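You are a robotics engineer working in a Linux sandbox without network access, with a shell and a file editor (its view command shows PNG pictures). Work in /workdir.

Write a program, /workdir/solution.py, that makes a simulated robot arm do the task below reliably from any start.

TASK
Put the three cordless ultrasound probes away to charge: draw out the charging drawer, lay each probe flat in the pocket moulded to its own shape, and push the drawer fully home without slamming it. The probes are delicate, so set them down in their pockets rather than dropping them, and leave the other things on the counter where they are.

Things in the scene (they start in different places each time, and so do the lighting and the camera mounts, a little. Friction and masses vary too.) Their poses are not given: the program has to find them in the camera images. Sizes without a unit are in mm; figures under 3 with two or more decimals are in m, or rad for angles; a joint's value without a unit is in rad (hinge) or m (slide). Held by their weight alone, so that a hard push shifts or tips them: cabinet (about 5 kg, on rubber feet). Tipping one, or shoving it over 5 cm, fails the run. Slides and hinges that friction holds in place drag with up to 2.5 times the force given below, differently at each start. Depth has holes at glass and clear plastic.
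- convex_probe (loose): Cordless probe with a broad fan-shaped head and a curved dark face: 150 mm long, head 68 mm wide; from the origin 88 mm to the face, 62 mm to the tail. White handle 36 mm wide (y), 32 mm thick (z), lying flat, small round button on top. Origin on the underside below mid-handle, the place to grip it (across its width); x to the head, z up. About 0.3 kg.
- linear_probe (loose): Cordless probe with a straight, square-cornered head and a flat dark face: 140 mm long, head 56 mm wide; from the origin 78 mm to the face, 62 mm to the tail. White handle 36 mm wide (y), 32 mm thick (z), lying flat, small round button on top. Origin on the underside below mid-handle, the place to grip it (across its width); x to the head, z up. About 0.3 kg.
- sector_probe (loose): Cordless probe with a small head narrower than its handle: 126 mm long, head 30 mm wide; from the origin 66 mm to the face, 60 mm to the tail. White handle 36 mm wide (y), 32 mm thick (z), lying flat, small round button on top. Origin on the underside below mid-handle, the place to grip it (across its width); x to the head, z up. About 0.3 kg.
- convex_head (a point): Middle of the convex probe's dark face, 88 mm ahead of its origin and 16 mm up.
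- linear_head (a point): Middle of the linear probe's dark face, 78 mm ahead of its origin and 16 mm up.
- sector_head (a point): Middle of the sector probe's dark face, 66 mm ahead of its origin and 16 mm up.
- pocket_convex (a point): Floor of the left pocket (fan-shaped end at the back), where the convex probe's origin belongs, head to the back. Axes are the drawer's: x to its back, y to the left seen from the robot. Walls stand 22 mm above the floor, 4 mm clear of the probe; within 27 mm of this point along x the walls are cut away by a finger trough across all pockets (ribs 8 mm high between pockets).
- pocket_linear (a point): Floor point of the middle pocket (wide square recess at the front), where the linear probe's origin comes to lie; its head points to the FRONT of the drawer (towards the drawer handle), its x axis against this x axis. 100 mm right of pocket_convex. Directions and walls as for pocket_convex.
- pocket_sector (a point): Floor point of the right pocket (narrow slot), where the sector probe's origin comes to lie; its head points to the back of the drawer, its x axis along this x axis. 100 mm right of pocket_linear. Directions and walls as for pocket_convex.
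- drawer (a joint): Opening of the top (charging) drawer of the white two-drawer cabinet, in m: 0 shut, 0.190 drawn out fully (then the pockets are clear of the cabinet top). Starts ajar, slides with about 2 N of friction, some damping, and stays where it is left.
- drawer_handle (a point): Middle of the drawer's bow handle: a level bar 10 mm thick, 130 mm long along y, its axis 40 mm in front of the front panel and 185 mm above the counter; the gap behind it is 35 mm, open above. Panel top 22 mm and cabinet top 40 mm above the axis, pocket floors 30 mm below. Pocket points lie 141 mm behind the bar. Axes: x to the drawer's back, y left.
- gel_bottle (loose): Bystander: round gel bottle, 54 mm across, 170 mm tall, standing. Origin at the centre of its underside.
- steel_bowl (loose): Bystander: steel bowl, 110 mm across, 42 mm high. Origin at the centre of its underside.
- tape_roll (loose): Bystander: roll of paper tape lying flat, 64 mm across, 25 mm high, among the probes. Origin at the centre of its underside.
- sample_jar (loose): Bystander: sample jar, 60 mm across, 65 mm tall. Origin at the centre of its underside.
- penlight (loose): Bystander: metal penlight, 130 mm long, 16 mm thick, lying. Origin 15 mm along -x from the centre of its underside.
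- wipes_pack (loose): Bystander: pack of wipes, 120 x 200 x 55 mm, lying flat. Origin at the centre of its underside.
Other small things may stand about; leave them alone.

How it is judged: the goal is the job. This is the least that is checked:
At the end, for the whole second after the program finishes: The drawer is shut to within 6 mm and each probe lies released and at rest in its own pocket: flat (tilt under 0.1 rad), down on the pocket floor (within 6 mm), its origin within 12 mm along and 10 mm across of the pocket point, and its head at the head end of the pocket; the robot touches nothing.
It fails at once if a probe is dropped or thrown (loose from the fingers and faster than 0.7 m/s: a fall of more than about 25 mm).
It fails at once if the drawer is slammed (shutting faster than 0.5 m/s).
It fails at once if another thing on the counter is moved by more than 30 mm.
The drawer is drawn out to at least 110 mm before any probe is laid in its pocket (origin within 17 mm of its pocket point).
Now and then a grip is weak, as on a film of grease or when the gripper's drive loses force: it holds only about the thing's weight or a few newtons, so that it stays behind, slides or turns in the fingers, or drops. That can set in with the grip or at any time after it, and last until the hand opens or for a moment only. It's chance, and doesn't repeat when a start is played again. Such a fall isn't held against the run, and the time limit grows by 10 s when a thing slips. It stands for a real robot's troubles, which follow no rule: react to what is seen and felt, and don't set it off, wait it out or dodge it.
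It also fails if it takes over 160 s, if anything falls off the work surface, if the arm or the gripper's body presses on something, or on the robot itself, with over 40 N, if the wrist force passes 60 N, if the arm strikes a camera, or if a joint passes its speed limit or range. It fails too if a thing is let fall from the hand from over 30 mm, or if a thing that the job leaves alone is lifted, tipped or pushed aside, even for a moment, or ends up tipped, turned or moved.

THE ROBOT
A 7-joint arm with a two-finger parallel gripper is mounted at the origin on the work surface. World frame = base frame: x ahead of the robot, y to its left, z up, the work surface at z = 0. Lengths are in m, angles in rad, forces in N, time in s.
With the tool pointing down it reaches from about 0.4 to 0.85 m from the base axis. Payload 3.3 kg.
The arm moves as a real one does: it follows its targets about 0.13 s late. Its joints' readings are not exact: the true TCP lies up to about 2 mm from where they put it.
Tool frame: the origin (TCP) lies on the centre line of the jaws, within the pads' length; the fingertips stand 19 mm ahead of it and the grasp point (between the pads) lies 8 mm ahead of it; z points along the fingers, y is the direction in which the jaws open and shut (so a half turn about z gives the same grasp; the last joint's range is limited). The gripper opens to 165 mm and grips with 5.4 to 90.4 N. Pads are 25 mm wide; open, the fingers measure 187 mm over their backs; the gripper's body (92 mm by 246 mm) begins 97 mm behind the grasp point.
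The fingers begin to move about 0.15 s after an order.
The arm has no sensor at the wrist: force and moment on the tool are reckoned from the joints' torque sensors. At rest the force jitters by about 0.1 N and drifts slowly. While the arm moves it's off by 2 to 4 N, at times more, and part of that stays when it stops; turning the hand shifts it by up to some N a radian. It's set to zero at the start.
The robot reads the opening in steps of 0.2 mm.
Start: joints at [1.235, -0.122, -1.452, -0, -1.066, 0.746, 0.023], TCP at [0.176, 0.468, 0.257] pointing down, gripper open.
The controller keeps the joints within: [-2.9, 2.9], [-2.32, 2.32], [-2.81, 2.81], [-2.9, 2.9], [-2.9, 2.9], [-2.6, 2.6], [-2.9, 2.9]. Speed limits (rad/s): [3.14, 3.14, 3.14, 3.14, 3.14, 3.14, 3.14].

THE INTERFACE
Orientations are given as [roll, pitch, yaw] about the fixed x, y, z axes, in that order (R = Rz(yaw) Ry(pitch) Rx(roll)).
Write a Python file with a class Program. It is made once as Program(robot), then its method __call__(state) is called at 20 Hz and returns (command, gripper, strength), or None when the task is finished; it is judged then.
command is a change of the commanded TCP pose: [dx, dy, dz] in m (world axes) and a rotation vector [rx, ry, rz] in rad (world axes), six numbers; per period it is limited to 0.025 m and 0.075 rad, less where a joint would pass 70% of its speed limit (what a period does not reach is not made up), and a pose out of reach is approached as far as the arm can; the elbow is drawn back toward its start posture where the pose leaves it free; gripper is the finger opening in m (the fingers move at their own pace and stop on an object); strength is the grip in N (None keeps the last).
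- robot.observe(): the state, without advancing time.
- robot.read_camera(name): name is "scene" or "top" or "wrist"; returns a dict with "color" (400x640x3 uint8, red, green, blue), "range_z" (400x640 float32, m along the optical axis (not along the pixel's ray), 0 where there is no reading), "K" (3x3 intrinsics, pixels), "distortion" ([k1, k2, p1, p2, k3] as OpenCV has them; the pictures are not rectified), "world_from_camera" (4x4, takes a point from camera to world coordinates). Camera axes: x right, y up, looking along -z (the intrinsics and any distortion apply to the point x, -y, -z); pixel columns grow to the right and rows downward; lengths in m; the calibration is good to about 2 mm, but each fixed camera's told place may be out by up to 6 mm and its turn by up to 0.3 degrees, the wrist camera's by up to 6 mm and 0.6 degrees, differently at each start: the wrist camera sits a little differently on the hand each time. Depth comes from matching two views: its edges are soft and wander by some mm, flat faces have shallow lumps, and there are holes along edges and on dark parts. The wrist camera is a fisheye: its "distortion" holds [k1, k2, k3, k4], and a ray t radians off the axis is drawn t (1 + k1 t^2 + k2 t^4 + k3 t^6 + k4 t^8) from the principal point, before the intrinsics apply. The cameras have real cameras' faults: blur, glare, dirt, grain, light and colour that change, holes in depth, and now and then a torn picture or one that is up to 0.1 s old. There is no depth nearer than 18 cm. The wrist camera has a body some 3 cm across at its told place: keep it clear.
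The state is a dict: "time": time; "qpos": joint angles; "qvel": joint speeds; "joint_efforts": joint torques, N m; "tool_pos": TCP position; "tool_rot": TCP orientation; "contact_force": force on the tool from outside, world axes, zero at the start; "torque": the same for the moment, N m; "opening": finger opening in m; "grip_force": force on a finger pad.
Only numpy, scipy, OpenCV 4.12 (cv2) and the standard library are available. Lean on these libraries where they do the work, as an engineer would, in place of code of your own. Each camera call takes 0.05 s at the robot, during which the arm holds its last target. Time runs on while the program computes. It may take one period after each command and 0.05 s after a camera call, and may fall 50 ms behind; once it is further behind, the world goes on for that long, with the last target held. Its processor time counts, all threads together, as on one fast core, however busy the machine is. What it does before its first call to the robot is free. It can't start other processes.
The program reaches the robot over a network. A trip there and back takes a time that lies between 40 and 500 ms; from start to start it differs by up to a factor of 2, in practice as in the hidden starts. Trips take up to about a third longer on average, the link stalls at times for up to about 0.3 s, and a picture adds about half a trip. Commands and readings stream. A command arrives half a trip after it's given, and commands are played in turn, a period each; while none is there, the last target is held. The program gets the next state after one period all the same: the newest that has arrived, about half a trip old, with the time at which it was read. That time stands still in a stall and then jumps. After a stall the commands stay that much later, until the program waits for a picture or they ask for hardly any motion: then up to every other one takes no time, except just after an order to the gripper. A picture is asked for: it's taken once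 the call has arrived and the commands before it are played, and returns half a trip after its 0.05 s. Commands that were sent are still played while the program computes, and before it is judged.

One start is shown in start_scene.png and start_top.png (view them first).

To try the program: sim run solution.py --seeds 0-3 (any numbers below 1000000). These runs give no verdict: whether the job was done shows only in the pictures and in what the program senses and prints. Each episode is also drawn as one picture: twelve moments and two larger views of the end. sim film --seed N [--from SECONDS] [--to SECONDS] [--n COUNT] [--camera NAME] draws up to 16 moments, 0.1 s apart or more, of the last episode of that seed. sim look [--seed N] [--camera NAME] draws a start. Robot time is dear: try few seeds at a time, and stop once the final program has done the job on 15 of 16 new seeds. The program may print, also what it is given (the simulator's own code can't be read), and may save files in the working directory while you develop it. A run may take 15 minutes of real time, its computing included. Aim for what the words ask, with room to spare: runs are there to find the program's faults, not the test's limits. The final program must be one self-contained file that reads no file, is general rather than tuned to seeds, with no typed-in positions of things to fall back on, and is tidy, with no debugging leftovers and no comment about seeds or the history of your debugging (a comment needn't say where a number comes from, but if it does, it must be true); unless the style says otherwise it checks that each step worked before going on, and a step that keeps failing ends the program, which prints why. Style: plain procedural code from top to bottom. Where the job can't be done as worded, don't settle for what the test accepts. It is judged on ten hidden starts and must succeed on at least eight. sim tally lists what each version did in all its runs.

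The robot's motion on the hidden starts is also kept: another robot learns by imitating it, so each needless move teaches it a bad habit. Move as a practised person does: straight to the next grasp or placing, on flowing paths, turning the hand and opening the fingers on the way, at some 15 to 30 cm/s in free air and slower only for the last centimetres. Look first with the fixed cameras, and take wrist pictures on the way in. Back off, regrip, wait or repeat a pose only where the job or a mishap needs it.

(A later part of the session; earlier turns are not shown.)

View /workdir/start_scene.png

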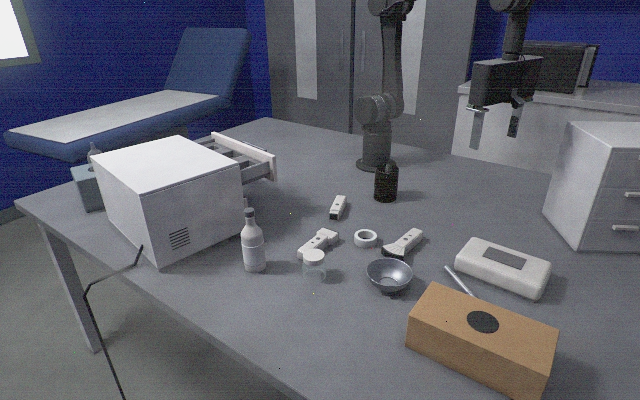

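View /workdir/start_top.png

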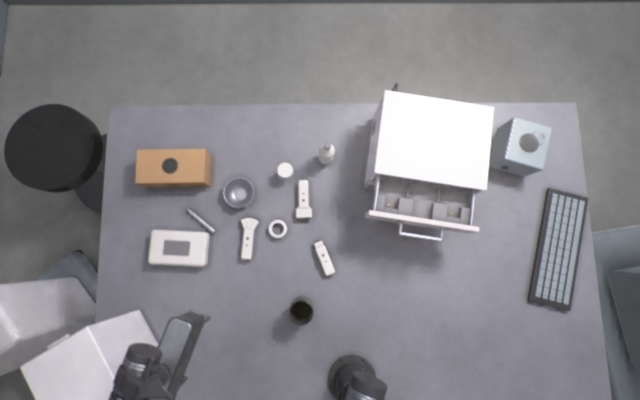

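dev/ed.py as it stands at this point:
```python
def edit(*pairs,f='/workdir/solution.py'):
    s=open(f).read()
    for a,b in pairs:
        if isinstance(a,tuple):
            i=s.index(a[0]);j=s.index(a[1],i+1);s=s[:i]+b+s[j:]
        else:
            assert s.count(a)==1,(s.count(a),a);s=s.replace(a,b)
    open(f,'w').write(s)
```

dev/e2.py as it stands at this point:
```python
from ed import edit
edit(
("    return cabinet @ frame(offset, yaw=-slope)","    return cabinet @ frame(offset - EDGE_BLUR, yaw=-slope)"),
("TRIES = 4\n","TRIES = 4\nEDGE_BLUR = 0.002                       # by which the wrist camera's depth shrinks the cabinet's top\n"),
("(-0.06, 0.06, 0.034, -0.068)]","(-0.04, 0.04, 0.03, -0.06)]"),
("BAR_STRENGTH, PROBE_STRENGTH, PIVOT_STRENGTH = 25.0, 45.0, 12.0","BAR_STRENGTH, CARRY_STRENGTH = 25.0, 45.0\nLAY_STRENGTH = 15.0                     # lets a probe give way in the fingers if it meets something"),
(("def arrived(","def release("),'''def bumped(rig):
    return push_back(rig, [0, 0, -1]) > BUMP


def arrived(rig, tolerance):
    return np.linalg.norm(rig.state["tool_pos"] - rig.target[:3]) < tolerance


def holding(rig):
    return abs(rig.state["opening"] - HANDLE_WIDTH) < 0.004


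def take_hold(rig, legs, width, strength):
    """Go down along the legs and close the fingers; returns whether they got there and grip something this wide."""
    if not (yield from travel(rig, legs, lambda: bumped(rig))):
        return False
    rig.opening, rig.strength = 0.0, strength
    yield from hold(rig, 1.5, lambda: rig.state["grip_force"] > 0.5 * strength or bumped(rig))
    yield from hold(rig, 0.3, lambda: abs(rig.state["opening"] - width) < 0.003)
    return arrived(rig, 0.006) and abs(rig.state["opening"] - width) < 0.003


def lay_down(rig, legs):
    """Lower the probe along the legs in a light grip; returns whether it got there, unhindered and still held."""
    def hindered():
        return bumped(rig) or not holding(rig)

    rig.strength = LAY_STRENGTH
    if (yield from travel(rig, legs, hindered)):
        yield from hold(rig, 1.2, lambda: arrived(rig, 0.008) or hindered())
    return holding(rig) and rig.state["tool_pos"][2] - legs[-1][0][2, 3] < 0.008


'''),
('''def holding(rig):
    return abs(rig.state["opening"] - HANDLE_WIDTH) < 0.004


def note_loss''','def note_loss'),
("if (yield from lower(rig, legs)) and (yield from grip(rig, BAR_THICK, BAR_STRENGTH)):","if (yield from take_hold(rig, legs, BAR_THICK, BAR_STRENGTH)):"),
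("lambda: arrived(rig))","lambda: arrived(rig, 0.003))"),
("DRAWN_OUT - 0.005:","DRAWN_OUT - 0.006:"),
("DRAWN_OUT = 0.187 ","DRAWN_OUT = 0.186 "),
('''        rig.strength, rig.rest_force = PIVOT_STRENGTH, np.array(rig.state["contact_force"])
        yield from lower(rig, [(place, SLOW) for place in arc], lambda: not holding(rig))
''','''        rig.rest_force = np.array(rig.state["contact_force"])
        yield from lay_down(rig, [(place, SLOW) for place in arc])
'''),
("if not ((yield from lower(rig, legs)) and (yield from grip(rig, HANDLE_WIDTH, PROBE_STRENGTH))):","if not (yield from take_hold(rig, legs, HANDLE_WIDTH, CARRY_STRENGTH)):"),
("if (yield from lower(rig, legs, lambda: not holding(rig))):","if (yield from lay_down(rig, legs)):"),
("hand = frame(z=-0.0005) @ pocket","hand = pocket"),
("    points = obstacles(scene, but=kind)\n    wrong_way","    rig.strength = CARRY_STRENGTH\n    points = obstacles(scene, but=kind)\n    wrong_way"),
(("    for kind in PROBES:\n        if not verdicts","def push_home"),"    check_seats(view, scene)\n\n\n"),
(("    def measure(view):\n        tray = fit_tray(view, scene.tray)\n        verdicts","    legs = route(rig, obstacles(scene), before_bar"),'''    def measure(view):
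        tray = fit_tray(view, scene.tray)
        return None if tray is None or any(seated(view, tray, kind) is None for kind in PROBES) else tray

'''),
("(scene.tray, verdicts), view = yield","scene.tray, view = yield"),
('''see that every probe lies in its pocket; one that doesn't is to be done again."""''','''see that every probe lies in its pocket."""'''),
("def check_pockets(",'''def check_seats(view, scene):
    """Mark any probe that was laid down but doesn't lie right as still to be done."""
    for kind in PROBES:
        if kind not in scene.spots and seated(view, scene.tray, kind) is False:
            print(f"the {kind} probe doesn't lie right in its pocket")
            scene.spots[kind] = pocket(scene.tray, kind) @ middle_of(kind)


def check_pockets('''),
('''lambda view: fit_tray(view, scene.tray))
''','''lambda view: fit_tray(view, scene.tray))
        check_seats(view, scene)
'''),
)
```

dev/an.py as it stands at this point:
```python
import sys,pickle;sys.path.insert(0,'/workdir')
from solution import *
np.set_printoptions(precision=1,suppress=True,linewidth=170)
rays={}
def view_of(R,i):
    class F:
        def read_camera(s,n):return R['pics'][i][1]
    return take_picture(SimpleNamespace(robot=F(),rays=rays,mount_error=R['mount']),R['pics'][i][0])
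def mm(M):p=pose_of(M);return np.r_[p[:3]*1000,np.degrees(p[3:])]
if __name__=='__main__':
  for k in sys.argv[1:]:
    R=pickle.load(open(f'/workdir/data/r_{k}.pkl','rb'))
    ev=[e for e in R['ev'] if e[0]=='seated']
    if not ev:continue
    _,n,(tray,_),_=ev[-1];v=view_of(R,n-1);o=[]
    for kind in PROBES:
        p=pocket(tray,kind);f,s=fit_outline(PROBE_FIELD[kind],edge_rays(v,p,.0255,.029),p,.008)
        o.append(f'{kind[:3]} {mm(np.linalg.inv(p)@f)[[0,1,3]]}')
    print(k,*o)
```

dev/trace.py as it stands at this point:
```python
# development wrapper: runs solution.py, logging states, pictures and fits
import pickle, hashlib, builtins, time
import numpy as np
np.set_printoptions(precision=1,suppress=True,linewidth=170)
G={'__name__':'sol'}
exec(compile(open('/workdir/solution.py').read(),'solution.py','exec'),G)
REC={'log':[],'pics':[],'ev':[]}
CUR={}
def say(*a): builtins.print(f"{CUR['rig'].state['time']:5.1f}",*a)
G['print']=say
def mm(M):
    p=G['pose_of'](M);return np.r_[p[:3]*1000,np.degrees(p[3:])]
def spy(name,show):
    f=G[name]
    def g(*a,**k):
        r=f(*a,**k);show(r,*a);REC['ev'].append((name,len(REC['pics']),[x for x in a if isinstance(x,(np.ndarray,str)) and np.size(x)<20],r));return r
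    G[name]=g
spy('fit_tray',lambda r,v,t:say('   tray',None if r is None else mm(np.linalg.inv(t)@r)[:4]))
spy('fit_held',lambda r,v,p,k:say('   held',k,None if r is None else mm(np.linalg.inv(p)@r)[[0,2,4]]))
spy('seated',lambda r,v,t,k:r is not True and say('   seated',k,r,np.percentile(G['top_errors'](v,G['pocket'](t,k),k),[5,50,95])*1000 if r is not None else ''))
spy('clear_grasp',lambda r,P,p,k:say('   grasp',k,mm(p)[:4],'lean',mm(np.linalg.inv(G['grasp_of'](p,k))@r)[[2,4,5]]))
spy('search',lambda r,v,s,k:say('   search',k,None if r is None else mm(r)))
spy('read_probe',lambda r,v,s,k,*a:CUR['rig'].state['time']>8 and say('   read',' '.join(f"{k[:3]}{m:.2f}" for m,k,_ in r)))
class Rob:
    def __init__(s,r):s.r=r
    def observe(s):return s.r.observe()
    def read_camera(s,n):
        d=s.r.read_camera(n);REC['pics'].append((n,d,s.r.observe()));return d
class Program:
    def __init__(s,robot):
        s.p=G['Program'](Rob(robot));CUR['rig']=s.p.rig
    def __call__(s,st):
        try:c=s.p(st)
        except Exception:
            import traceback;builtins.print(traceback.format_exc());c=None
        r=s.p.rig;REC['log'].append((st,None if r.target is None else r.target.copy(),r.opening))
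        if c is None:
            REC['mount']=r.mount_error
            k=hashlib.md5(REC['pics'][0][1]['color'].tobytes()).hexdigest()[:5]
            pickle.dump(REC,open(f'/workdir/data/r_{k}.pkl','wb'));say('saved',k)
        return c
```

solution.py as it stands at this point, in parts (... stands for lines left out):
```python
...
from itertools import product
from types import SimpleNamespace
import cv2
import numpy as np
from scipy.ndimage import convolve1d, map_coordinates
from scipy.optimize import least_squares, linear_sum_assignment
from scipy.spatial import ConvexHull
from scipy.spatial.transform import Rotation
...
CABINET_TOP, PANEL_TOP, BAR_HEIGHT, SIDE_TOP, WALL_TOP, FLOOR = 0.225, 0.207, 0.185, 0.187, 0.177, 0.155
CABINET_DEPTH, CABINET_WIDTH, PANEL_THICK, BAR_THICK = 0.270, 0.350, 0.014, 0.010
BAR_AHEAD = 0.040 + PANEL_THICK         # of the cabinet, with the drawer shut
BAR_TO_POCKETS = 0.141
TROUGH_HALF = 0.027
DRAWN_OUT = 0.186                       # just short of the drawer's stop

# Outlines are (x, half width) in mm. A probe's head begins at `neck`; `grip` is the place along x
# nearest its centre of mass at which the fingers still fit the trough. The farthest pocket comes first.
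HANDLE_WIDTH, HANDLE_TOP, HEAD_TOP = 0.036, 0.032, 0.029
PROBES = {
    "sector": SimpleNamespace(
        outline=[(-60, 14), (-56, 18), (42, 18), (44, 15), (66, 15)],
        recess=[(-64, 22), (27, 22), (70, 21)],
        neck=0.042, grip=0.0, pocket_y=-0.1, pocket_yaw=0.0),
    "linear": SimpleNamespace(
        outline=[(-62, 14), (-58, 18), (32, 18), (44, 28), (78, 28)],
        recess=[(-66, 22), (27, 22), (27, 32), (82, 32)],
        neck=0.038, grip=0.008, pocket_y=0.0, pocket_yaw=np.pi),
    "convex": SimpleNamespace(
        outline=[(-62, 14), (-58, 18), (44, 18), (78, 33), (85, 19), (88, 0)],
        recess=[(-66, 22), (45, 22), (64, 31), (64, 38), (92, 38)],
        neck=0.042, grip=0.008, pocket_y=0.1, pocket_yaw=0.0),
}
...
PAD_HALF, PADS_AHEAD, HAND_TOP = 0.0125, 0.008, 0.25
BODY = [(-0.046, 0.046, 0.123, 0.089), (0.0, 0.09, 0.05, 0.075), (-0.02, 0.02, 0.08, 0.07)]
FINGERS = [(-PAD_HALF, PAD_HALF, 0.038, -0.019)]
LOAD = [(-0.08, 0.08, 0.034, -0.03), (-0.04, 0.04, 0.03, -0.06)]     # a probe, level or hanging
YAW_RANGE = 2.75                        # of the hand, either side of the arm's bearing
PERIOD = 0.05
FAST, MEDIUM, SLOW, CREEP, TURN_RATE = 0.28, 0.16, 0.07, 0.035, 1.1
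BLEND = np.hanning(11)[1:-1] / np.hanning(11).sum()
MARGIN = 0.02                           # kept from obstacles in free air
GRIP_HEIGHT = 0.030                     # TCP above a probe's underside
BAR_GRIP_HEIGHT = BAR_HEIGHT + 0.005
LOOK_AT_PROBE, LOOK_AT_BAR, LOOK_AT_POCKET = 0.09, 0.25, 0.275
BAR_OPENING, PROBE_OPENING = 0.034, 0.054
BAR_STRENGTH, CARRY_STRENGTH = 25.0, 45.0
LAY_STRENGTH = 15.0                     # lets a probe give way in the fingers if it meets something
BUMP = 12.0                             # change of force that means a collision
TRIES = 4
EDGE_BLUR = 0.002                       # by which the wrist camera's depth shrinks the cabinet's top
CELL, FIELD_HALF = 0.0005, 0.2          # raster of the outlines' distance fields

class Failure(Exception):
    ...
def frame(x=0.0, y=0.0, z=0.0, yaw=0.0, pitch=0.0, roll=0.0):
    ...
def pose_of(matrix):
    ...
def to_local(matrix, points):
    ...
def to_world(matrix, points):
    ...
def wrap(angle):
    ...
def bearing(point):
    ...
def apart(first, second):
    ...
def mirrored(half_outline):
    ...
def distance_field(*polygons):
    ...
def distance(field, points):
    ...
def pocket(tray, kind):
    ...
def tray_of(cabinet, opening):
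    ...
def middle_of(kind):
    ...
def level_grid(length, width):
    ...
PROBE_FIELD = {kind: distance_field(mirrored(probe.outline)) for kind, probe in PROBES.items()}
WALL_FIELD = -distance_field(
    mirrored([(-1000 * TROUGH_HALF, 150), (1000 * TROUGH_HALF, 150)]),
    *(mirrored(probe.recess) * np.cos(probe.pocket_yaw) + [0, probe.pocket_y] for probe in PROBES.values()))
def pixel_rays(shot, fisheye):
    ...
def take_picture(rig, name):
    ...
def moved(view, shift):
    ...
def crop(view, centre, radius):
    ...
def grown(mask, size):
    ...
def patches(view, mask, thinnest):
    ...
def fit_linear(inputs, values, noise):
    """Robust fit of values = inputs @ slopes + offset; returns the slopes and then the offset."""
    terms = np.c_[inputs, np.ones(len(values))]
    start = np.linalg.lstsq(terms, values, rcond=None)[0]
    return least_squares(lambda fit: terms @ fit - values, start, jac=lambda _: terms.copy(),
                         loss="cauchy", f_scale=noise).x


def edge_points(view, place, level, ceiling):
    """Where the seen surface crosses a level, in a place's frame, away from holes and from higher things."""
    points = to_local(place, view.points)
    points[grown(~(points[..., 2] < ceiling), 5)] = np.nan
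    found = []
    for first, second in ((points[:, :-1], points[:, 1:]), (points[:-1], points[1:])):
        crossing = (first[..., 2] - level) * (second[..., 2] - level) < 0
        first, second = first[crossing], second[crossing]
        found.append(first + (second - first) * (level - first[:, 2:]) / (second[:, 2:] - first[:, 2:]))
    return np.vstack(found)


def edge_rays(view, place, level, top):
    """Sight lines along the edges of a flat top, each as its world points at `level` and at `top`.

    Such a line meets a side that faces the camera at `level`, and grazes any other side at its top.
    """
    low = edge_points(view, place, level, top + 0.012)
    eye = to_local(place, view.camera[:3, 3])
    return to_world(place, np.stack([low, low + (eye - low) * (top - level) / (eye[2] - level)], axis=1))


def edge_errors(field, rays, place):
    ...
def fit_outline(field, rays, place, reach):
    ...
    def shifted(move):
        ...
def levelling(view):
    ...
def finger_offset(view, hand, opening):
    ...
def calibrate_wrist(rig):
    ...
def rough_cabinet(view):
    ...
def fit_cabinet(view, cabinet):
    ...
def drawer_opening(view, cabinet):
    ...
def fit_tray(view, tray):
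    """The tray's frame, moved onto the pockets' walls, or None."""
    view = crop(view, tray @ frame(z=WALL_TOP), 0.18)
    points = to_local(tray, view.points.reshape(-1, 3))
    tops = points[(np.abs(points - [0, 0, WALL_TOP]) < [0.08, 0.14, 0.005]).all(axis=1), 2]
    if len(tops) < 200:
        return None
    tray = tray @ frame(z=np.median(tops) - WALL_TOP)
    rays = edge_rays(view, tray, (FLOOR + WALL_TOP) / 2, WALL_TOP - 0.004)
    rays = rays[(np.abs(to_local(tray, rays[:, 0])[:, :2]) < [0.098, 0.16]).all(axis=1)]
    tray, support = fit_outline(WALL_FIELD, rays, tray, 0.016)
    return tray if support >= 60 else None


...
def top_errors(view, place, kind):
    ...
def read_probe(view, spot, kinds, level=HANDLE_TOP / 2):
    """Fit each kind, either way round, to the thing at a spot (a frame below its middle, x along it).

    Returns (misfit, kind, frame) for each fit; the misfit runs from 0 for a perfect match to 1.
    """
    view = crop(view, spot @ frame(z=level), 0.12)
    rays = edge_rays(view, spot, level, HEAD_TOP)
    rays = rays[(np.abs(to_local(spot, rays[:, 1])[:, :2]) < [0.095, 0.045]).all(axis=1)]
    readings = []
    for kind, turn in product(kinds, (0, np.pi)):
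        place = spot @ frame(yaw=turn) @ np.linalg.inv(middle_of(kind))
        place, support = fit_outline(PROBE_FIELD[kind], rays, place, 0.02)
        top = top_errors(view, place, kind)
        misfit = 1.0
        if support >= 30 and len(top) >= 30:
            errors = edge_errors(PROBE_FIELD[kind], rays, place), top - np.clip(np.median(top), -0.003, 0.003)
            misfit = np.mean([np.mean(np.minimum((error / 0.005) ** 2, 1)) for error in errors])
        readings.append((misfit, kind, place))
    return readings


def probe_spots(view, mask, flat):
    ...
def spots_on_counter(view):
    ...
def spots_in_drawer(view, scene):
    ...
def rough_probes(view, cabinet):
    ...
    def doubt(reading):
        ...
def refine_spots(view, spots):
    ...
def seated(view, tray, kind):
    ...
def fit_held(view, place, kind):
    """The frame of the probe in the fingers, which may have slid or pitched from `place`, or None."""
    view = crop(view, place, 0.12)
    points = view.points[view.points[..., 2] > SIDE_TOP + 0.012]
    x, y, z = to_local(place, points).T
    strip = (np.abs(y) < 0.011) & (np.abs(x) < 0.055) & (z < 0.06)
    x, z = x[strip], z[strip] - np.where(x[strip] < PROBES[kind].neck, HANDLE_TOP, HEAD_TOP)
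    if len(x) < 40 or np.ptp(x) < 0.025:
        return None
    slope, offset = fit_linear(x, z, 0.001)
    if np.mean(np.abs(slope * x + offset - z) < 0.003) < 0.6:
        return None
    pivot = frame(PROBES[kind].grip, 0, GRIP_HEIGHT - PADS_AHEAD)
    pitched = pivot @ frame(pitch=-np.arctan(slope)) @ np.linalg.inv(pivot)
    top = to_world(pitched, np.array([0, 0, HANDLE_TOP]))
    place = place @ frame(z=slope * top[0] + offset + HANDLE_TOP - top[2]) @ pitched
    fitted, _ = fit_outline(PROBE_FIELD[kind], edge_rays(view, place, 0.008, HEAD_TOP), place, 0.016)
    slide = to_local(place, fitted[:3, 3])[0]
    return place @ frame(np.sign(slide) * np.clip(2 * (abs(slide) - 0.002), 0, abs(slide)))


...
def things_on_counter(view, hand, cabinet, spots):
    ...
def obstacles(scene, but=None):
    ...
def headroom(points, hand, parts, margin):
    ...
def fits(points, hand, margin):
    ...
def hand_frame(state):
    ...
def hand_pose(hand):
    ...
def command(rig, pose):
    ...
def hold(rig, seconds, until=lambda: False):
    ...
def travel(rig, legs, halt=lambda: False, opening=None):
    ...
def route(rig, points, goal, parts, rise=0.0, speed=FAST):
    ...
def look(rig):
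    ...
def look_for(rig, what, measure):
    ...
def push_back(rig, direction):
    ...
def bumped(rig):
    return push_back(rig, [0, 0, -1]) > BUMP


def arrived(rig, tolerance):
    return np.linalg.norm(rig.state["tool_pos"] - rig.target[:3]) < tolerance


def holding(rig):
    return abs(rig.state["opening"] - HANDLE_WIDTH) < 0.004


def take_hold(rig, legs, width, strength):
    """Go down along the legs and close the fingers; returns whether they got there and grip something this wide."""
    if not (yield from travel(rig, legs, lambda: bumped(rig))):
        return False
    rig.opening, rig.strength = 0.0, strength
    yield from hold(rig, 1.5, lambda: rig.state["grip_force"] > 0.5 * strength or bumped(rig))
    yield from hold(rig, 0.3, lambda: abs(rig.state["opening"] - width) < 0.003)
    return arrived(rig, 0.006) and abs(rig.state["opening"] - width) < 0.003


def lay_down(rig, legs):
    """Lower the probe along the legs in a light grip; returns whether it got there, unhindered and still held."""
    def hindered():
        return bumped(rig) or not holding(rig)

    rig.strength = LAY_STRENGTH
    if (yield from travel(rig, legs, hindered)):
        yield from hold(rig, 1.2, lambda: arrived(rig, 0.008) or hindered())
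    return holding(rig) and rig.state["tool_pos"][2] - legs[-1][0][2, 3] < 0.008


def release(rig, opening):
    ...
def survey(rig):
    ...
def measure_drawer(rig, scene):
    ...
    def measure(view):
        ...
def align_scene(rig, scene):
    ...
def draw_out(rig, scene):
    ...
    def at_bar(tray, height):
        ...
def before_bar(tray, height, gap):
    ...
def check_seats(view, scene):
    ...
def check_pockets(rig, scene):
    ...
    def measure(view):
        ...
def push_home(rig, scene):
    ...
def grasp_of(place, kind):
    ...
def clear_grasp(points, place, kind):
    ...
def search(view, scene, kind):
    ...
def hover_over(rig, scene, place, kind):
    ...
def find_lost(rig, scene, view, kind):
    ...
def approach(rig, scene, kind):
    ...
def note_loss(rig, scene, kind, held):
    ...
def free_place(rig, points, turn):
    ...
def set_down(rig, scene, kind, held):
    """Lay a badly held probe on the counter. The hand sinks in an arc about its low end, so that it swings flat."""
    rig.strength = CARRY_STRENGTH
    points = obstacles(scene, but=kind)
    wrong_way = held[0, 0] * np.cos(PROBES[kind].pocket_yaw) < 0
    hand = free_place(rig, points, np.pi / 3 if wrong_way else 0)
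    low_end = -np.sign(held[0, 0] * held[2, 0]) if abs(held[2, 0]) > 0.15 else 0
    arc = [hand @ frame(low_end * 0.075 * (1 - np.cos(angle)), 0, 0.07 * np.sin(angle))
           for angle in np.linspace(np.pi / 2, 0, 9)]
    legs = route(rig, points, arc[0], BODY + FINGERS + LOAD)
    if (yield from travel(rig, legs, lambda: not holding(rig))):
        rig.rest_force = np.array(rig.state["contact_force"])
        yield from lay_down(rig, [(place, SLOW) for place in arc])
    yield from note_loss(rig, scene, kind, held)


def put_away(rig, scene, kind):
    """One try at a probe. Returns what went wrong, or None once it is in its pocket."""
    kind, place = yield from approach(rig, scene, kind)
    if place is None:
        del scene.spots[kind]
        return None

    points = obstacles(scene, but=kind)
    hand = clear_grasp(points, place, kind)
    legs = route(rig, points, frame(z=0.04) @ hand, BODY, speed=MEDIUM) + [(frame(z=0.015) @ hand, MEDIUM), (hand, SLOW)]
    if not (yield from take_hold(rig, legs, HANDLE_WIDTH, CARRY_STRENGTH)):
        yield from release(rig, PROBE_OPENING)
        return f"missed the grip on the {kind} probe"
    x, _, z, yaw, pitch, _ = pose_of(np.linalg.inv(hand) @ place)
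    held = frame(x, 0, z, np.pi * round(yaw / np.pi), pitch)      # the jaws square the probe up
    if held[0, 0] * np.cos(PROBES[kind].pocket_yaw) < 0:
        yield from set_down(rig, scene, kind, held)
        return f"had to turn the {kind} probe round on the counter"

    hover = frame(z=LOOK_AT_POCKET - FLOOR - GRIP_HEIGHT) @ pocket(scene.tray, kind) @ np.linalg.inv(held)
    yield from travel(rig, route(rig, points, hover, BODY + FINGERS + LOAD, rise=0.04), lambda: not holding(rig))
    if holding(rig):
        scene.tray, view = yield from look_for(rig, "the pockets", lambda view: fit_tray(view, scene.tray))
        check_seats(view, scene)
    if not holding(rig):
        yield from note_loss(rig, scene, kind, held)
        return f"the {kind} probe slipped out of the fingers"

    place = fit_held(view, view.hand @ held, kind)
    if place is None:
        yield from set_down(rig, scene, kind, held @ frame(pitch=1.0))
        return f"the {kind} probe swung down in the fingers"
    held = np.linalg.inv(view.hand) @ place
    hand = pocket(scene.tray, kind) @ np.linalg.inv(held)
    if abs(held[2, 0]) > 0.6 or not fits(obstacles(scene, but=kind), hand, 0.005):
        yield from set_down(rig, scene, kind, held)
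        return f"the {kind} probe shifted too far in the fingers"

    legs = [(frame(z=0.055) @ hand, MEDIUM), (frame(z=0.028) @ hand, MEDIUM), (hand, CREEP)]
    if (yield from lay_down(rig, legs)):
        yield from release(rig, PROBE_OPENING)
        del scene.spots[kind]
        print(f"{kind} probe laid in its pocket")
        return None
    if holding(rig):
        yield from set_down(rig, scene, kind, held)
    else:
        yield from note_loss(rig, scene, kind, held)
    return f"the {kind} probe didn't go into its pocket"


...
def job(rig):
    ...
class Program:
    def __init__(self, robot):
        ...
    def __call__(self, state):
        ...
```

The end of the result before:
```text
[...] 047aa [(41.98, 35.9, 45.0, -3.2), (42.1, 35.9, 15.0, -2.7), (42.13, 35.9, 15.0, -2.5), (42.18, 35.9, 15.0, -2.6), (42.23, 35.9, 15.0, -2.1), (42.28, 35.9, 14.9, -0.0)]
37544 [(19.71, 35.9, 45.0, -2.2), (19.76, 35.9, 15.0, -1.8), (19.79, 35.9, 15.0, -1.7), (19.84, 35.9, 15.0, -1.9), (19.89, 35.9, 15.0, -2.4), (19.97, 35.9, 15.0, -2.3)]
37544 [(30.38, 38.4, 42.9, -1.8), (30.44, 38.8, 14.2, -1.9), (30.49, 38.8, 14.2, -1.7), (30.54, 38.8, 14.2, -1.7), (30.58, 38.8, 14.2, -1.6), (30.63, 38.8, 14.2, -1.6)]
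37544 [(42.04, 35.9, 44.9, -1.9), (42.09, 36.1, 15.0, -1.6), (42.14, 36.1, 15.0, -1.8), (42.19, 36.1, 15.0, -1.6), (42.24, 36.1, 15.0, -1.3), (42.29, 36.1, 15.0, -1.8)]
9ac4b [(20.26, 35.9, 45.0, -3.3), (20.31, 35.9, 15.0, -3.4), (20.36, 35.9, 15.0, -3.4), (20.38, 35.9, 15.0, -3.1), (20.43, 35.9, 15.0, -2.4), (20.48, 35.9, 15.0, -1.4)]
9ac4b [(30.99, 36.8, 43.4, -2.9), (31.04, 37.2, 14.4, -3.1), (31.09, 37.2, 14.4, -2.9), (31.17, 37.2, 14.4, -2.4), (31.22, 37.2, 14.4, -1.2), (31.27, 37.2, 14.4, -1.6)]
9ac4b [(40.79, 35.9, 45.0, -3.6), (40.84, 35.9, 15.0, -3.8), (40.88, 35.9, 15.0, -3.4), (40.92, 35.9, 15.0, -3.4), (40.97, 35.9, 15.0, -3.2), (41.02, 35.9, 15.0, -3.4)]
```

```bash
cd /workdir; cat > dev/e3.py <<'E'
from ed import edit
edit(
(("BAR_STRENGTH, CARRY_STRENGTH","BUMP ="),"BAR_STRENGTH, PROBE_STRENGTH = 25.0, 35.0\n"),
("    rig.strength = LAY_STRENGTH\n",""),
("    rig.strength = CARRY_STRENGTH\n",""),
("CARRY_STRENGTH","PROBE_STRENGTH"),
("along the legs in a light grip;","along the legs;"),
("def edge_rays(view, place, level, top):","def edge_rays(view, place, level, top, ceiling):"),
("level, top + 0.012)","level, ceiling)"),
("(FLOOR + WALL_TOP) / 2, WALL_TOP - 0.004)","(FLOOR + WALL_TOP) / 2, WALL_TOP - 0.004, WALL_TOP + 0.005)"),
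("edge_rays(view, spot, level, HEAD_TOP)","edge_rays(view, spot, level, SHOULDER, HANDLE_TOP + 0.01)"),
("HANDLE_WIDTH, HANDLE_TOP, HEAD_TOP = 0.036, 0.032, 0.029\n","HANDLE_WIDTH, HANDLE_TOP, HEAD_TOP = 0.036, 0.032, 0.029\nSHOULDER = 0.026                        # where a sight line grazes a probe's rounded edges\n"),
("    fitted, _ = fit_outline(PROBE_FIELD[kind], edge_rays(view, place, 0.008, HEAD_TOP), place, 0.016)\n",
 "    rays = edge_rays(view, place, 0.0, SHOULDER, HANDLE_TOP + 0.01)\n    fitted, _ = fit_outline(PROBE_FIELD[kind], rays, place, 0.016)\n"),
("np.clip(2 * (abs(slide) - 0.002), 0, abs(slide)))","np.clip(2 * (abs(slide) - 0.0025), 0, abs(slide)))"),
('''    x, _, z, yaw, pitch, _ = pose_of(np.linalg.inv(hand) @ place)
    held = frame(x, 0, z, np.pi * round(yaw / np.pi), pitch)      # the jaws square the probe up
''','''    held = np.linalg.inv(hand) @ place
    if rig.state["opening"] < HANDLE_WIDTH + 0.0004:        # the jaws have squared the probe up
        held = frame(z=-PADS_AHEAD, roll=np.arcsin(held[1, 2])) @ frame(z=PADS_AHEAD) @ held
'''),
('''    return abs(rig.state["opening"] - HANDLE_WIDTH) < 0.004
''','''    return grips(rig, HANDLE_WIDTH)
'''),
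("def holding(rig):",'''def grips(rig, width):
    """Whether the fingers stand at a thing's width, or at the little more that it takes askew."""
    return -0.003 < rig.state["opening"] - width < 0.006


def holding(rig):'''),
('''lambda: abs(rig.state["opening"] - width) < 0.003)''',"lambda: grips(rig, width))"),
('''and abs(rig.state["opening"] - width) < 0.003''',"and grips(rig, width)"),
)
E
python3 dev/e3.py; sed -i 's/edge_rays(v,p,.0255,.029)/edge_rays(v,p,.0255,.029,.042)/' dev/an.py
cat > dev/t6.py <<'E'
from an import *
import glob
for f in sorted(glob.glob('data/r_*.pkl')):
    R=pickle.load(open(f,'rb'));o=[]
    for _,n,(p,kind),r in [e for e in R['ev'] if e[0]=='fit_held']:
        v=view_of(R,n-1);g,s=fit_outline(PROBE_FIELD[kind],edge_rays(crop(v,p,.12),p,0.,SHOULDER,.042),p,.016);o.append(f'{kind[:3]} {mm(np.linalg.inv(p)@g)[[0,1,3]]} {s}')
    print(f,*o)
E
python3 dev/t6.py; sim run dev/trace.py --seeds 4,5,7,2
```

```text
data/r_047aa.pkl sec [-1.4 -0.3  1.9] 83 lin [ 0.6 -0.6 -0.2] 97 con [0.7 0.1 0.5] 153
data/r_37544.pkl sec [-1.6  0.6  0.2] 78 lin [1.7 0.3 1. ] 91 con [ 0.5  1.4 -1.3] 148
data/r_9ac4b.pkl sec [-2.1 -0.1  1.5] 85 lin [ 2.1 -0.1  1. ] 88 con [ 0.8 -0.1  0.3] 156
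data/r_da8cc.pkl sec [-1.6 -0.7  1.9] 92 lin [ 0.5 -0.   1.2] 102 con [0.2 0.  0.2] 164
data/r_dcdb3.pkl sec [-0.8  1.  -0.6] 95 lin [ 1.5 -0.4 -0.4] 102 con [-0.3  0.7 -0.3] 168
seed 4: ran (57.19 s, 0.85 s of it while the program computed)
  peaks (forces smoothed over 0.04 s; joint_speed as a share of its limit): {'wrist_N': 11.63, 'joint_speed': 0.21}
  printed:
      6.0    tray [1.1 2.3 0.5 0.2]
      9.8 drawer drawn out to 184 mm
     13.1    read sec0.04 sec0.14 con0.28 con0.25 lin0.30 lin0.30
     13.1    grasp sector [628.5 174.    0.   71.8] lean [0. 0. 0.]
     18.9    tray [-3.3 -0.2  0.  -0.3]
     18.9    held sector [-0.3 -0.   0.7]
     21.1 sector probe laid in its pocket
     24.6    read con0.06 con0.24 lin0.02 lin0.24
     24.6    grasp linear [ 435.3  115.7    0.  -160.2] lean [0. 0. 0.]
     29.7    tray [1.6 0.2 0.2 0.2]
     29.7    held linear [ 0.   0.1 -0.1]
     31.8 linear probe laid in its pocket
     35.8    read con0.04 con0.35
     35.8    grasp convex [471.  400.6   0.   62.7] lean [0. 0. 0.]
     39.0 the convex probe slipped out of the fingers
     40.9    read con0.09 con0.40
     40.9    grasp convex [469.8 400.3   0.   63.1] lean [0. 0. 0.]
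     46.5    tray [ 0.2 -0.1 -0.1 -0. ]
     46.5    held convex [-0.   0.7  0.1]
     48.6 convex probe laid in its pocket
     51.0    tray [ 0.8  1.7 -0.1  0.1]
     55.6 drawer shut, gap seen 0.8 mm
     55.6 saved 047aa
seed 5: ran (52.27 s, 0.91 s of it while the program computed)
  peaks (forces smoothed over 0.04 s; joint_speed as a share of its limit): {'wrist_N': 10.09, 'joint_speed': 0.4}
  printed:
      6.1    tray [ 2.2  0.9  0.4 -0. ]
     10.1 drawer drawn out to 184 mm
     13.5    read sec0.05 sec0.12 con0.26 con0.24 lin0.26 lin0.33
     13.5    grasp sector [652.7 163.3   0.   15.9] lean [0. 0. 0.]
     19.3    tray [-2.   0.4 -0.  -0.4]
     19.3    held sector [-0.4  0.5  1.1]
     21.4 sector probe laid in its pocket
     24.6    read con0.09 con0.23 lin0.05 lin0.21
     24.6    grasp linear [ 436.3   96.8    0.  -160.7] lean [ -0.2   0.  -11.5]
     29.9    tray [0.2 0.1 0.  0.1]
     29.9    held linear [ 0.   0.1 -0.1]
     32.1 linear probe laid in its pocket
     36.0    read con0.04 con0.35
     36.0    grasp convex [480.7 396.4   0.  -18. ] lean [0. 0. 0.]
     41.6    tray [-0.3 -0.3  0.1  0.1]
     41.6    held convex [-0.   1.   0.1]
     43.7 convex probe laid in its pocket
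     46.1    tray [ 1.5 -0.1 -0.1 -0.2]
     50.6 drawer shut, gap seen 0.9 mm
     50.6 saved 37544
seed 7: ran (50.75 s, 0.83 s of it while the program computed)
  peaks (forces smoothed over 0.04 s; joint_speed as a share of its limit): {'wrist_N': 9.09, 'joint_speed': 0.33}
  printed:
      5.9    tray [ 2.5 -0.5  0.5  0.1]
      9.7 drawer drawn out to 185 mm
     13.5    read con0.32 con0.40 lin0.32 lin0.37 sec0.07 sec0.16
     13.5    grasp sector [453.9 376.7   0.   74.6] lean [0. 0. 0.]
     19.9    tray [-1.4 -0.4  0.1 -0.2]
     19.9    held sector [-0.2  0.7  0.6]
     21.9 sector probe laid in its pocket
     24.9    read con0.12 con0.30 lin0.02 lin0.24
     24.9    grasp linear [ 460.6   76.1    0.  -177.6] lean [ -0.8 -25.8  -5.7]
     30.5    tray [ 0.9 -1.   1.3 -0.1]
     30.5    held linear [ 0.1  1.1 -0.2]
     32.6 linear probe laid in its pocket
     35.6    read con0.02 con0.32
     35.6    grasp convex [625.7 146.5   0.   54.9] lean [0. 0. 0.]
     40.4    tray [ 0.6 -0.6 -1.2  0.1]
     40.4    held convex [-0.1  1.8  0.3]
     42.4 convex probe laid in its pocket
     44.7    tray [ 0.4  3.2 -0.1  0.2]
     49.2 drawer shut, gap seen 0.7 mm
     49.2 saved 9ac4b
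seed 2: ran (59.88 s, 0.98 s of it while the program computed)
  peaks (forces smoothed over 0.04 s; joint_speed as a share of its limit): {'wrist_N': 8.92, 'joint_speed': 0.48}
  printed:
      6.3    tray [ 1.9 -3.6  0.1  0.5]
     10.4 drawer drawn out to 184 mm
     14.0    read sec0.04 sec0.20 con0.34 con0.40 lin0.35 lin0.29
     14.0    grasp sector [621.2 179.3   0.   -6. ] lean [0. 0. 0.]
     17.4 the sector probe slipped out of the fingers
     19.4    read sec0.05 sec0.18 con0.32 con0.38 lin0.34 lin0.35
     19.4    grasp sector [617.8 178.3   0.   -7. ] lean [0. 0. 0.]
     25.4    tray [-1.8 -0.2 -0.4 -0.2]
     25.4    held sector [-0.3 -0.5  0.8]
     27.7 sector probe laid in its pocket
     31.8    read con0.16 con0.36 lin0.04 lin0.30
     31.8    grasp linear [ 452.2  361.4    0.  -128.5] lean [0. 0. 0.]
     38.0    tray [0.3 0.2 0.2 0.1]
     38.0    held linear [ 0.  -0.  -0.1]
     40.2 linear probe laid in its pocket
     43.4    read con0.03 con0.36
     43.4    grasp convex [452.6  99.    0.   58.8] lean [0. 0. 0.]
     48.8    tray [-0.1 -0.  -0.1  0.1]
     48.8    held convex [ 0.  -0.6 -0.1]
     51.0 convex probe laid in its pocket
     53.4    tray [ 0.5 -0.4 -0.1 -0. ]
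     58.2 drawer shut, gap seen 0.3 mm
     58.2 saved f5359
seed 2 drawn, picture: /workdir/pics/film_26_2.png
seed 4 drawn, picture: /workdir/pics/film_26_4.png
seed 5 drawn, picture: /workdir/pics/film_26_5.png
seed 7 drawn, picture: /workdir/pics/film_26_7.png
4 run
```

```bash
cd /workdir; python3 dev/an.py 047aa 37544 9ac4b f5359; cat > dev/drop.py <<'E'
# development only: makes each probe fall once during its carry, to exercise the recovery
exec(open('/workdir/dev/trace.py').read())
Base=Program
class Program(Base):
    done=0;left=0;was=False;armed=None;rng=None;kinds=None
    def __call__(s,st):
        c=Base.__call__(s,st)
        if c is None:return None
        r=s.p.rig
        if s.rng is None:s.rng=np.random.default_rng(int(REC['pics'][0][1]['color'].sum()));s.kinds=set()
        g=[e for e in REC['ev'] if e[0]=='clear_grasp']
        if g and r.opening==0 and G['holding'](r) and g[-1][2][-1] not in s.kinds:
            kind=g[-1][2][-1]
            if s.armed is None:
                y0=r.target[1];y1=-.21+G['PROBES'][kind].pocket_y+.02;s.armed=y0+(y1-y0)*s.rng.uniform(.1,1)
            if r.target[1]<s.armed:s.kinds.add(kind);s.armed=None;s.left=3;say('FORCED DROP',kind,r.target[:3]*1000)
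        if s.left:s.left-=1;return c[0],0.040,c[2]
        return c
E
sim run dev/drop.py --seeds 8-11
```

```text
047aa sec [ 0.7  0.5 -0.2] lin [-0.5  0.6  0.8] con [-3.7 -0.4  0.2]
37544 sec [-1.8  1.  -0.8] lin [-0.2  0.5 -1.5] con [-1.6 -0.7 -0.2]
9ac4b sec [ 0.4  1.3 -0.3] lin [-1.   1.2  0.9] con [-2.4 -1.8  0.7]
f5359 sec [ 1.   0.6 -0.5] lin [-0.8  0.5  0.3] con [-0.6 -0.6 -0.1]
seed 8: ran (79.22 s, 2.11 s of it while the program computed)
  peaks (forces smoothed over 0.04 s; joint_speed as a share of its limit): {'wrist_N': 8.7, 'joint_speed': 0.43}
  printed:
      6.5    tray [ 1.5 -1.1  0.1 -0.1]
     10.6 drawer drawn out to 183 mm
     14.1    read sec0.03 sec0.16 con0.29 con0.37 lin0.32 lin0.29
     14.1    grasp sector [633.7 135.1   0.   12.9] lean [-0.  0.  0.]
     17.6 FORCED DROP sector [631.1 -96.5 307.5]
     19.1 the sector probe slipped out of the fingers
     21.5    tray [-2.4  0.8  0.1 -0.6]
     21.5    seated sector False [-32.6 -31.9 -28.9]
     21.5    search sector None
     23.5    read sec0.29 sec0.30
     23.5    search sector [ 601.5 -184.3  181.2  168.5   -0.6   -0.2]
     25.3    read sec0.14 sec0.11
     25.3    search sector [ 596.4 -175.8  181.6   -7.1    0.5    3.4]
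     25.3    grasp sector [ 596.4 -175.8  181.6   -7.1] lean [ 0.  0. -0.]
     28.0 missed the grip on the sector probe
     29.8    tray [ 0.2 -0.1 -0.1  0.5]
     29.8    seated sector False [-32.4 -31.7 -28.5]
     29.8    read sec0.13 sec0.10
     29.8    search sector [ 597.6 -172.2  181.8   -7.1    0.5    3.3]
     29.8    grasp sector [ 597.6 -172.2  181.8   -7.1] lean [0. 0. 0.]
     32.5 missed the grip on the sector probe
     34.4    tray [ 0.2  0.  -0.1 -0.3]
     34.4    seated sector False [-32.4 -31.7 -28.7]
     34.4    read sec1.00 sec1.00
     34.4    read sec0.14 sec0.11
     34.4    search sector [ 597.2 -169.7  181.4   -7.1    0.7    0.7]
     34.4    grasp sector [ 597.2 -169.7  181.4   -7.1] lean [ 0.  0. -0.]
     37.1 missed the grip on the sector probe
     39.0    tray [ 0.1 -0.1  0.  -0.1]
     39.0    seated sector False [-32.4 -31.7 -28.5]
     39.0    read sec0.12 sec0.09
     39.0    search sector [ 598.  -166.7  181.4   -7.2    0.5    0.8]
     39.0    grasp sector [ 598.  -166.7  181.4   -7.2] lean [ 0.  0. -0.]
     41.8 missed the grip on the sector probe
     43.6    tray [-0.1  0.   0.   0.1]
     43.6    seated sector False [-32.4 -31.8 -28.4]
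     43.6    read sec0.14 sec0.11
     43.6    search sector [ 597.8 -163.9  181.3   -7.6    0.6    0.1]
     43.6    grasp sector [ 597.8 -163.9  181.3   -7.6] lean [-0.  0.  0.]
     46.2 missed the grip on the sector probe
     48.2    tray [-0.1 -0.1  0.   0.1]
     48.2    seated sector False [-32.4 -31.7 -28.8]
     48.2    read sec0.16 sec0.09
     48.2    search sector [ 598.1 -161.4  181.4   -8.3    0.6    0.5]
     48.2    grasp sector [ 598.1 -161.4  181.4   -8.3] lean [ 0.  0. -0.]
     50.9 missed the grip on the sector probe
     52.8    tray [ 0.  -0.2 -0.   0.2]
     52.8    seated sector False [-32.5 -31.9 -28.9]
     52.8    read sec0.16 sec0.09
     52.8    search sector [ 600.  -158.4  181.4   -8.5    0.5    0.8]
     52.8    grasp sector [ 600.  -158.4  181.4   -8.5] lean [0. 0. 0.]
     55.4 missed the grip on the sector probe
     57.3    tray [ 0.3  0.2  0.  -0.1]
     57.3    seated sector False [-32.4 -31.8 -29. ]
     57.3    read sec0.14 sec0.13
     57.3    search sector [ 601.3 -155.6  181.2   -8.9    0.6   -0.2]
     57.3    grasp sector [ 601.3 -155.6  181.2   -8.9] lean [0. 0. 0.]
     60.1 missed the grip on the sector probe
     62.0    tray [-0.7 -0.  -0.   0.2]
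     62.0    seated sector False [-32.5 -31.8 -28.7]
     62.0    read sec0.15 sec0.12
     62.0    search sector [ 601.2 -153.3  181.3   -9.3    0.6    0.2]
     62.0    grasp sector [ 601.2 -153.3  181.3   -9.3] lean [0. 0. 0.]
     64.7 missed the grip on the sector probe
     66.7    tray [ 0.1  0.3 -0.  -0. ]
     66.7    seated sector False [-32.4 -31.8 -28.6]
     66.7    read sec0.50 sec0.46
     66.7    search sector None
     68.6    read sec0.14 sec0.10
     68.6    search sector [ 599.9 -126.1  164.6   -9.5   -5.7    4. ]
     70.4    read sec0.16 sec0.05
     70.4    search sector [ 602.9 -126.5  164.8  -10.    -8.3    1.8]
     70.4    grasp sector [ 602.9 -126.5  164.8  -10. ] lean [10.  0. -0.]
     75.2    tray [ 0.5 -0.1 -0.1 -0.3]
     75.2    held sector [ 0.1 -0.6 -0.2]
     77.3 sector probe laid in its pocket
     77.3 giving up: too many failed tries; still out: convex, linear
     77.3 saved 6f366
seed 9: ran (45.66 s, 1.36 s of it while the program computed)
  peaks (forces smoothed over 0.04 s; joint_speed as a share of its limit): {'wrist_N': 8.62, 'joint_speed': 0.37}
  printed:
      6.4    tray [ 0.8  1.4  0.4 -0.3]
     10.3 drawer drawn out to 184 mm
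     14.4    read lin0.31 lin0.29 con0.29 con0.26 sec0.05 sec0.17
     14.4    grasp sector [472.7 400.4   0.    7.8] lean [0. 0. 0.]
     18.8 FORCED DROP sector [631.2 -78.5 309.2]
     20.1 the sector probe slipped out of the fingers
     22.4    tray [ 0.6 -1.3  0.3 -0.3]
     22.4    seated sector False [-32.3 -31.8 -28.3]
     22.4    read sec1.00 sec1.00
     22.4    search sector None
     24.3    read sec1.00 sec1.00
     24.3    read sec0.17 sec0.08
     24.3    search sector [ 554.9 -133.4  155.9   -0.8    0.6   -1.1]
     24.3    grasp sector [ 554.9 -133.4  155.9   -0.8] lean [0. 0. 0.]
     29.1    tray [-0.5  0.8 -0.4  0.2]
     29.1    held sector [ 0.1 -1.3 -0.2]
     31.2 sector probe laid in its pocket
     34.9    read lin0.04 lin0.23 con0.13 con0.30
     34.9    grasp linear [623.5 154.9   0.  157.6] lean [0. 0. 0.]
     37.7 FORCED DROP linear [623.4  52.2 220.3]
     39.1 the linear probe slipped out of the fingers
     41.4    read lin1.00 lin1.00 con1.00 con1.00
     41.4    read lin0.03 lin0.34
     41.4    read lin1.00 lin1.00
     41.4    search linear [ 624.5  -51.3    0.  -166.5    0.     0. ]
     43.8    read lin0.78 lin1.00
     43.8    read lin0.04 lin0.27
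     43.8    search linear [ 624.9  -51.1    0.  -166.9    0.     0. ]
     43.8 giving up: there is no room for the hand at the linear probe
     43.8 saved 1db8c
seed 10: ran (77.01 s, 1.41 s of it while the program computed)
  peaks (forces smoothed over 0.04 s; joint_speed as a share of its limit): {'wrist_N': 11.77, 'joint_speed': 0.46}
  printed:
      6.6    tray [1.4 2.7 0.7 0.5]
     10.8 drawer drawn out to 184 mm
     14.8    read lin0.32 lin0.25 sec0.02 sec0.13 con0.30 con0.24
     14.8    grasp sector [460.  374.    0.   61.5] lean [0. 0. 0.]
     19.8 FORCED DROP sector [ 552.6 -289.   284.8]
     21.5    tray [-1.5 -0.7  0.1  0.3]
     21.7 the sector probe slipped out of the fingers
     23.6    tray [ 0.6 -0.2  0.2 -0. ]
     26.9    read lin0.01 lin0.26 con0.11 con0.32
     26.9    grasp linear [ 643.6  170.6    0.  -130.2] lean [0. 0. 0.]
     30.6 FORCED DROP linear [615.9 -47.5 304.9]
     32.7    tray [ 0.5 -0.3  0.  -0. ]
     32.9 the linear probe slipped out of the fingers
     35.0    tray [-0.6 -0.2  0.1 -0.2]
     35.0    seated linear False [-32.6 -32.  -12.2]
     35.0    read lin0.25 lin0.41
     35.0    search linear [ 593.7  -96.8  181.  -142.    21.1   -4.8]
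     35.0    grasp linear [ 593.7  -96.8  181.  -142. ] lean [ 0.  0. -0.]
     40.0    tray [ 0.9  0.5 -0.1  0.4]
     40.0    held linear [ 0.4 -0.6 -1. ]
     42.3 linear probe laid in its pocket
     45.4    read con0.01 con0.33
     45.4    grasp convex [428.4 114.7   0.   55.9] lean [0. 0. 0.]
     48.2 FORCED DROP convex [464.6  85.5 157.8]
     49.7 the convex probe slipped out of the fingers
     52.2    read con1.00 con1.00
     52.2    read con0.68 con0.66
     52.2    search convex None
     54.6    read con1.00 con1.00
     54.6    search convex None
     57.4    read con0.03 con0.34
     57.4    search convex [398.7 124.2   0.   55.5   0.    0. ]
     60.5    read con0.01 con0.33
     60.5    search convex [400.8 125.7   0.   54.4   0.    0. ]
     60.5    grasp convex [400.8 125.7   0.   54.4] lean [0. 0. 0.]
     65.8    tray [-0.  -0.3 -0.  -0.1]
     65.8    held convex [-0.9 -0.8  2.5]
     68.2 convex probe laid in its pocket
     70.6    tray [ 0.8  1.1 -0.  -0.1]
     75.4 drawer shut, gap seen 0.5 mm
     75.4 saved 389b6
seed 11: ran (24.86 s, 0.99 s of it while the program computed)
  peaks (forces smoothed over 0.04 s; joint_speed as a share of its limit): {'wrist_N': 7.34, 'joint_speed': 0.3}
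  printed:
      6.3    tray [ 2.6 -3.1  0.6  0.4]
     10.4 drawer drawn out to 184 mm
     14.2    read lin0.33 lin0.36 con0.30 con0.38 sec0.03 sec0.17
     14.2    grasp sector [445.3 358.1   0.   42.8] lean [0. 0. 0.]
     17.4 FORCED DROP sector [559.1 162.9 182.9]
     18.5 the sector probe slipped out of the fingers
     21.0    read lin1.00 lin0.01 con0.60 con0.04 sec0.52 sec0.14
     23.0    read lin0.79 lin0.80
     23.0    read lin0.68 lin0.72
     23.0    search linear None
     23.0 giving up: there is no room for the hand at the linear probe
     23.0 saved df301
seed 8 drawn, picture: /workdir/pics/film_30_8.png
seed 9 drawn, picture: /workdir/pics/film_30_9.png
seed 10 drawn, picture: /workdir/pics/film_30_10.png
seed 11 drawn, picture: /workdir/pics/film_30_11.png
4 run
```

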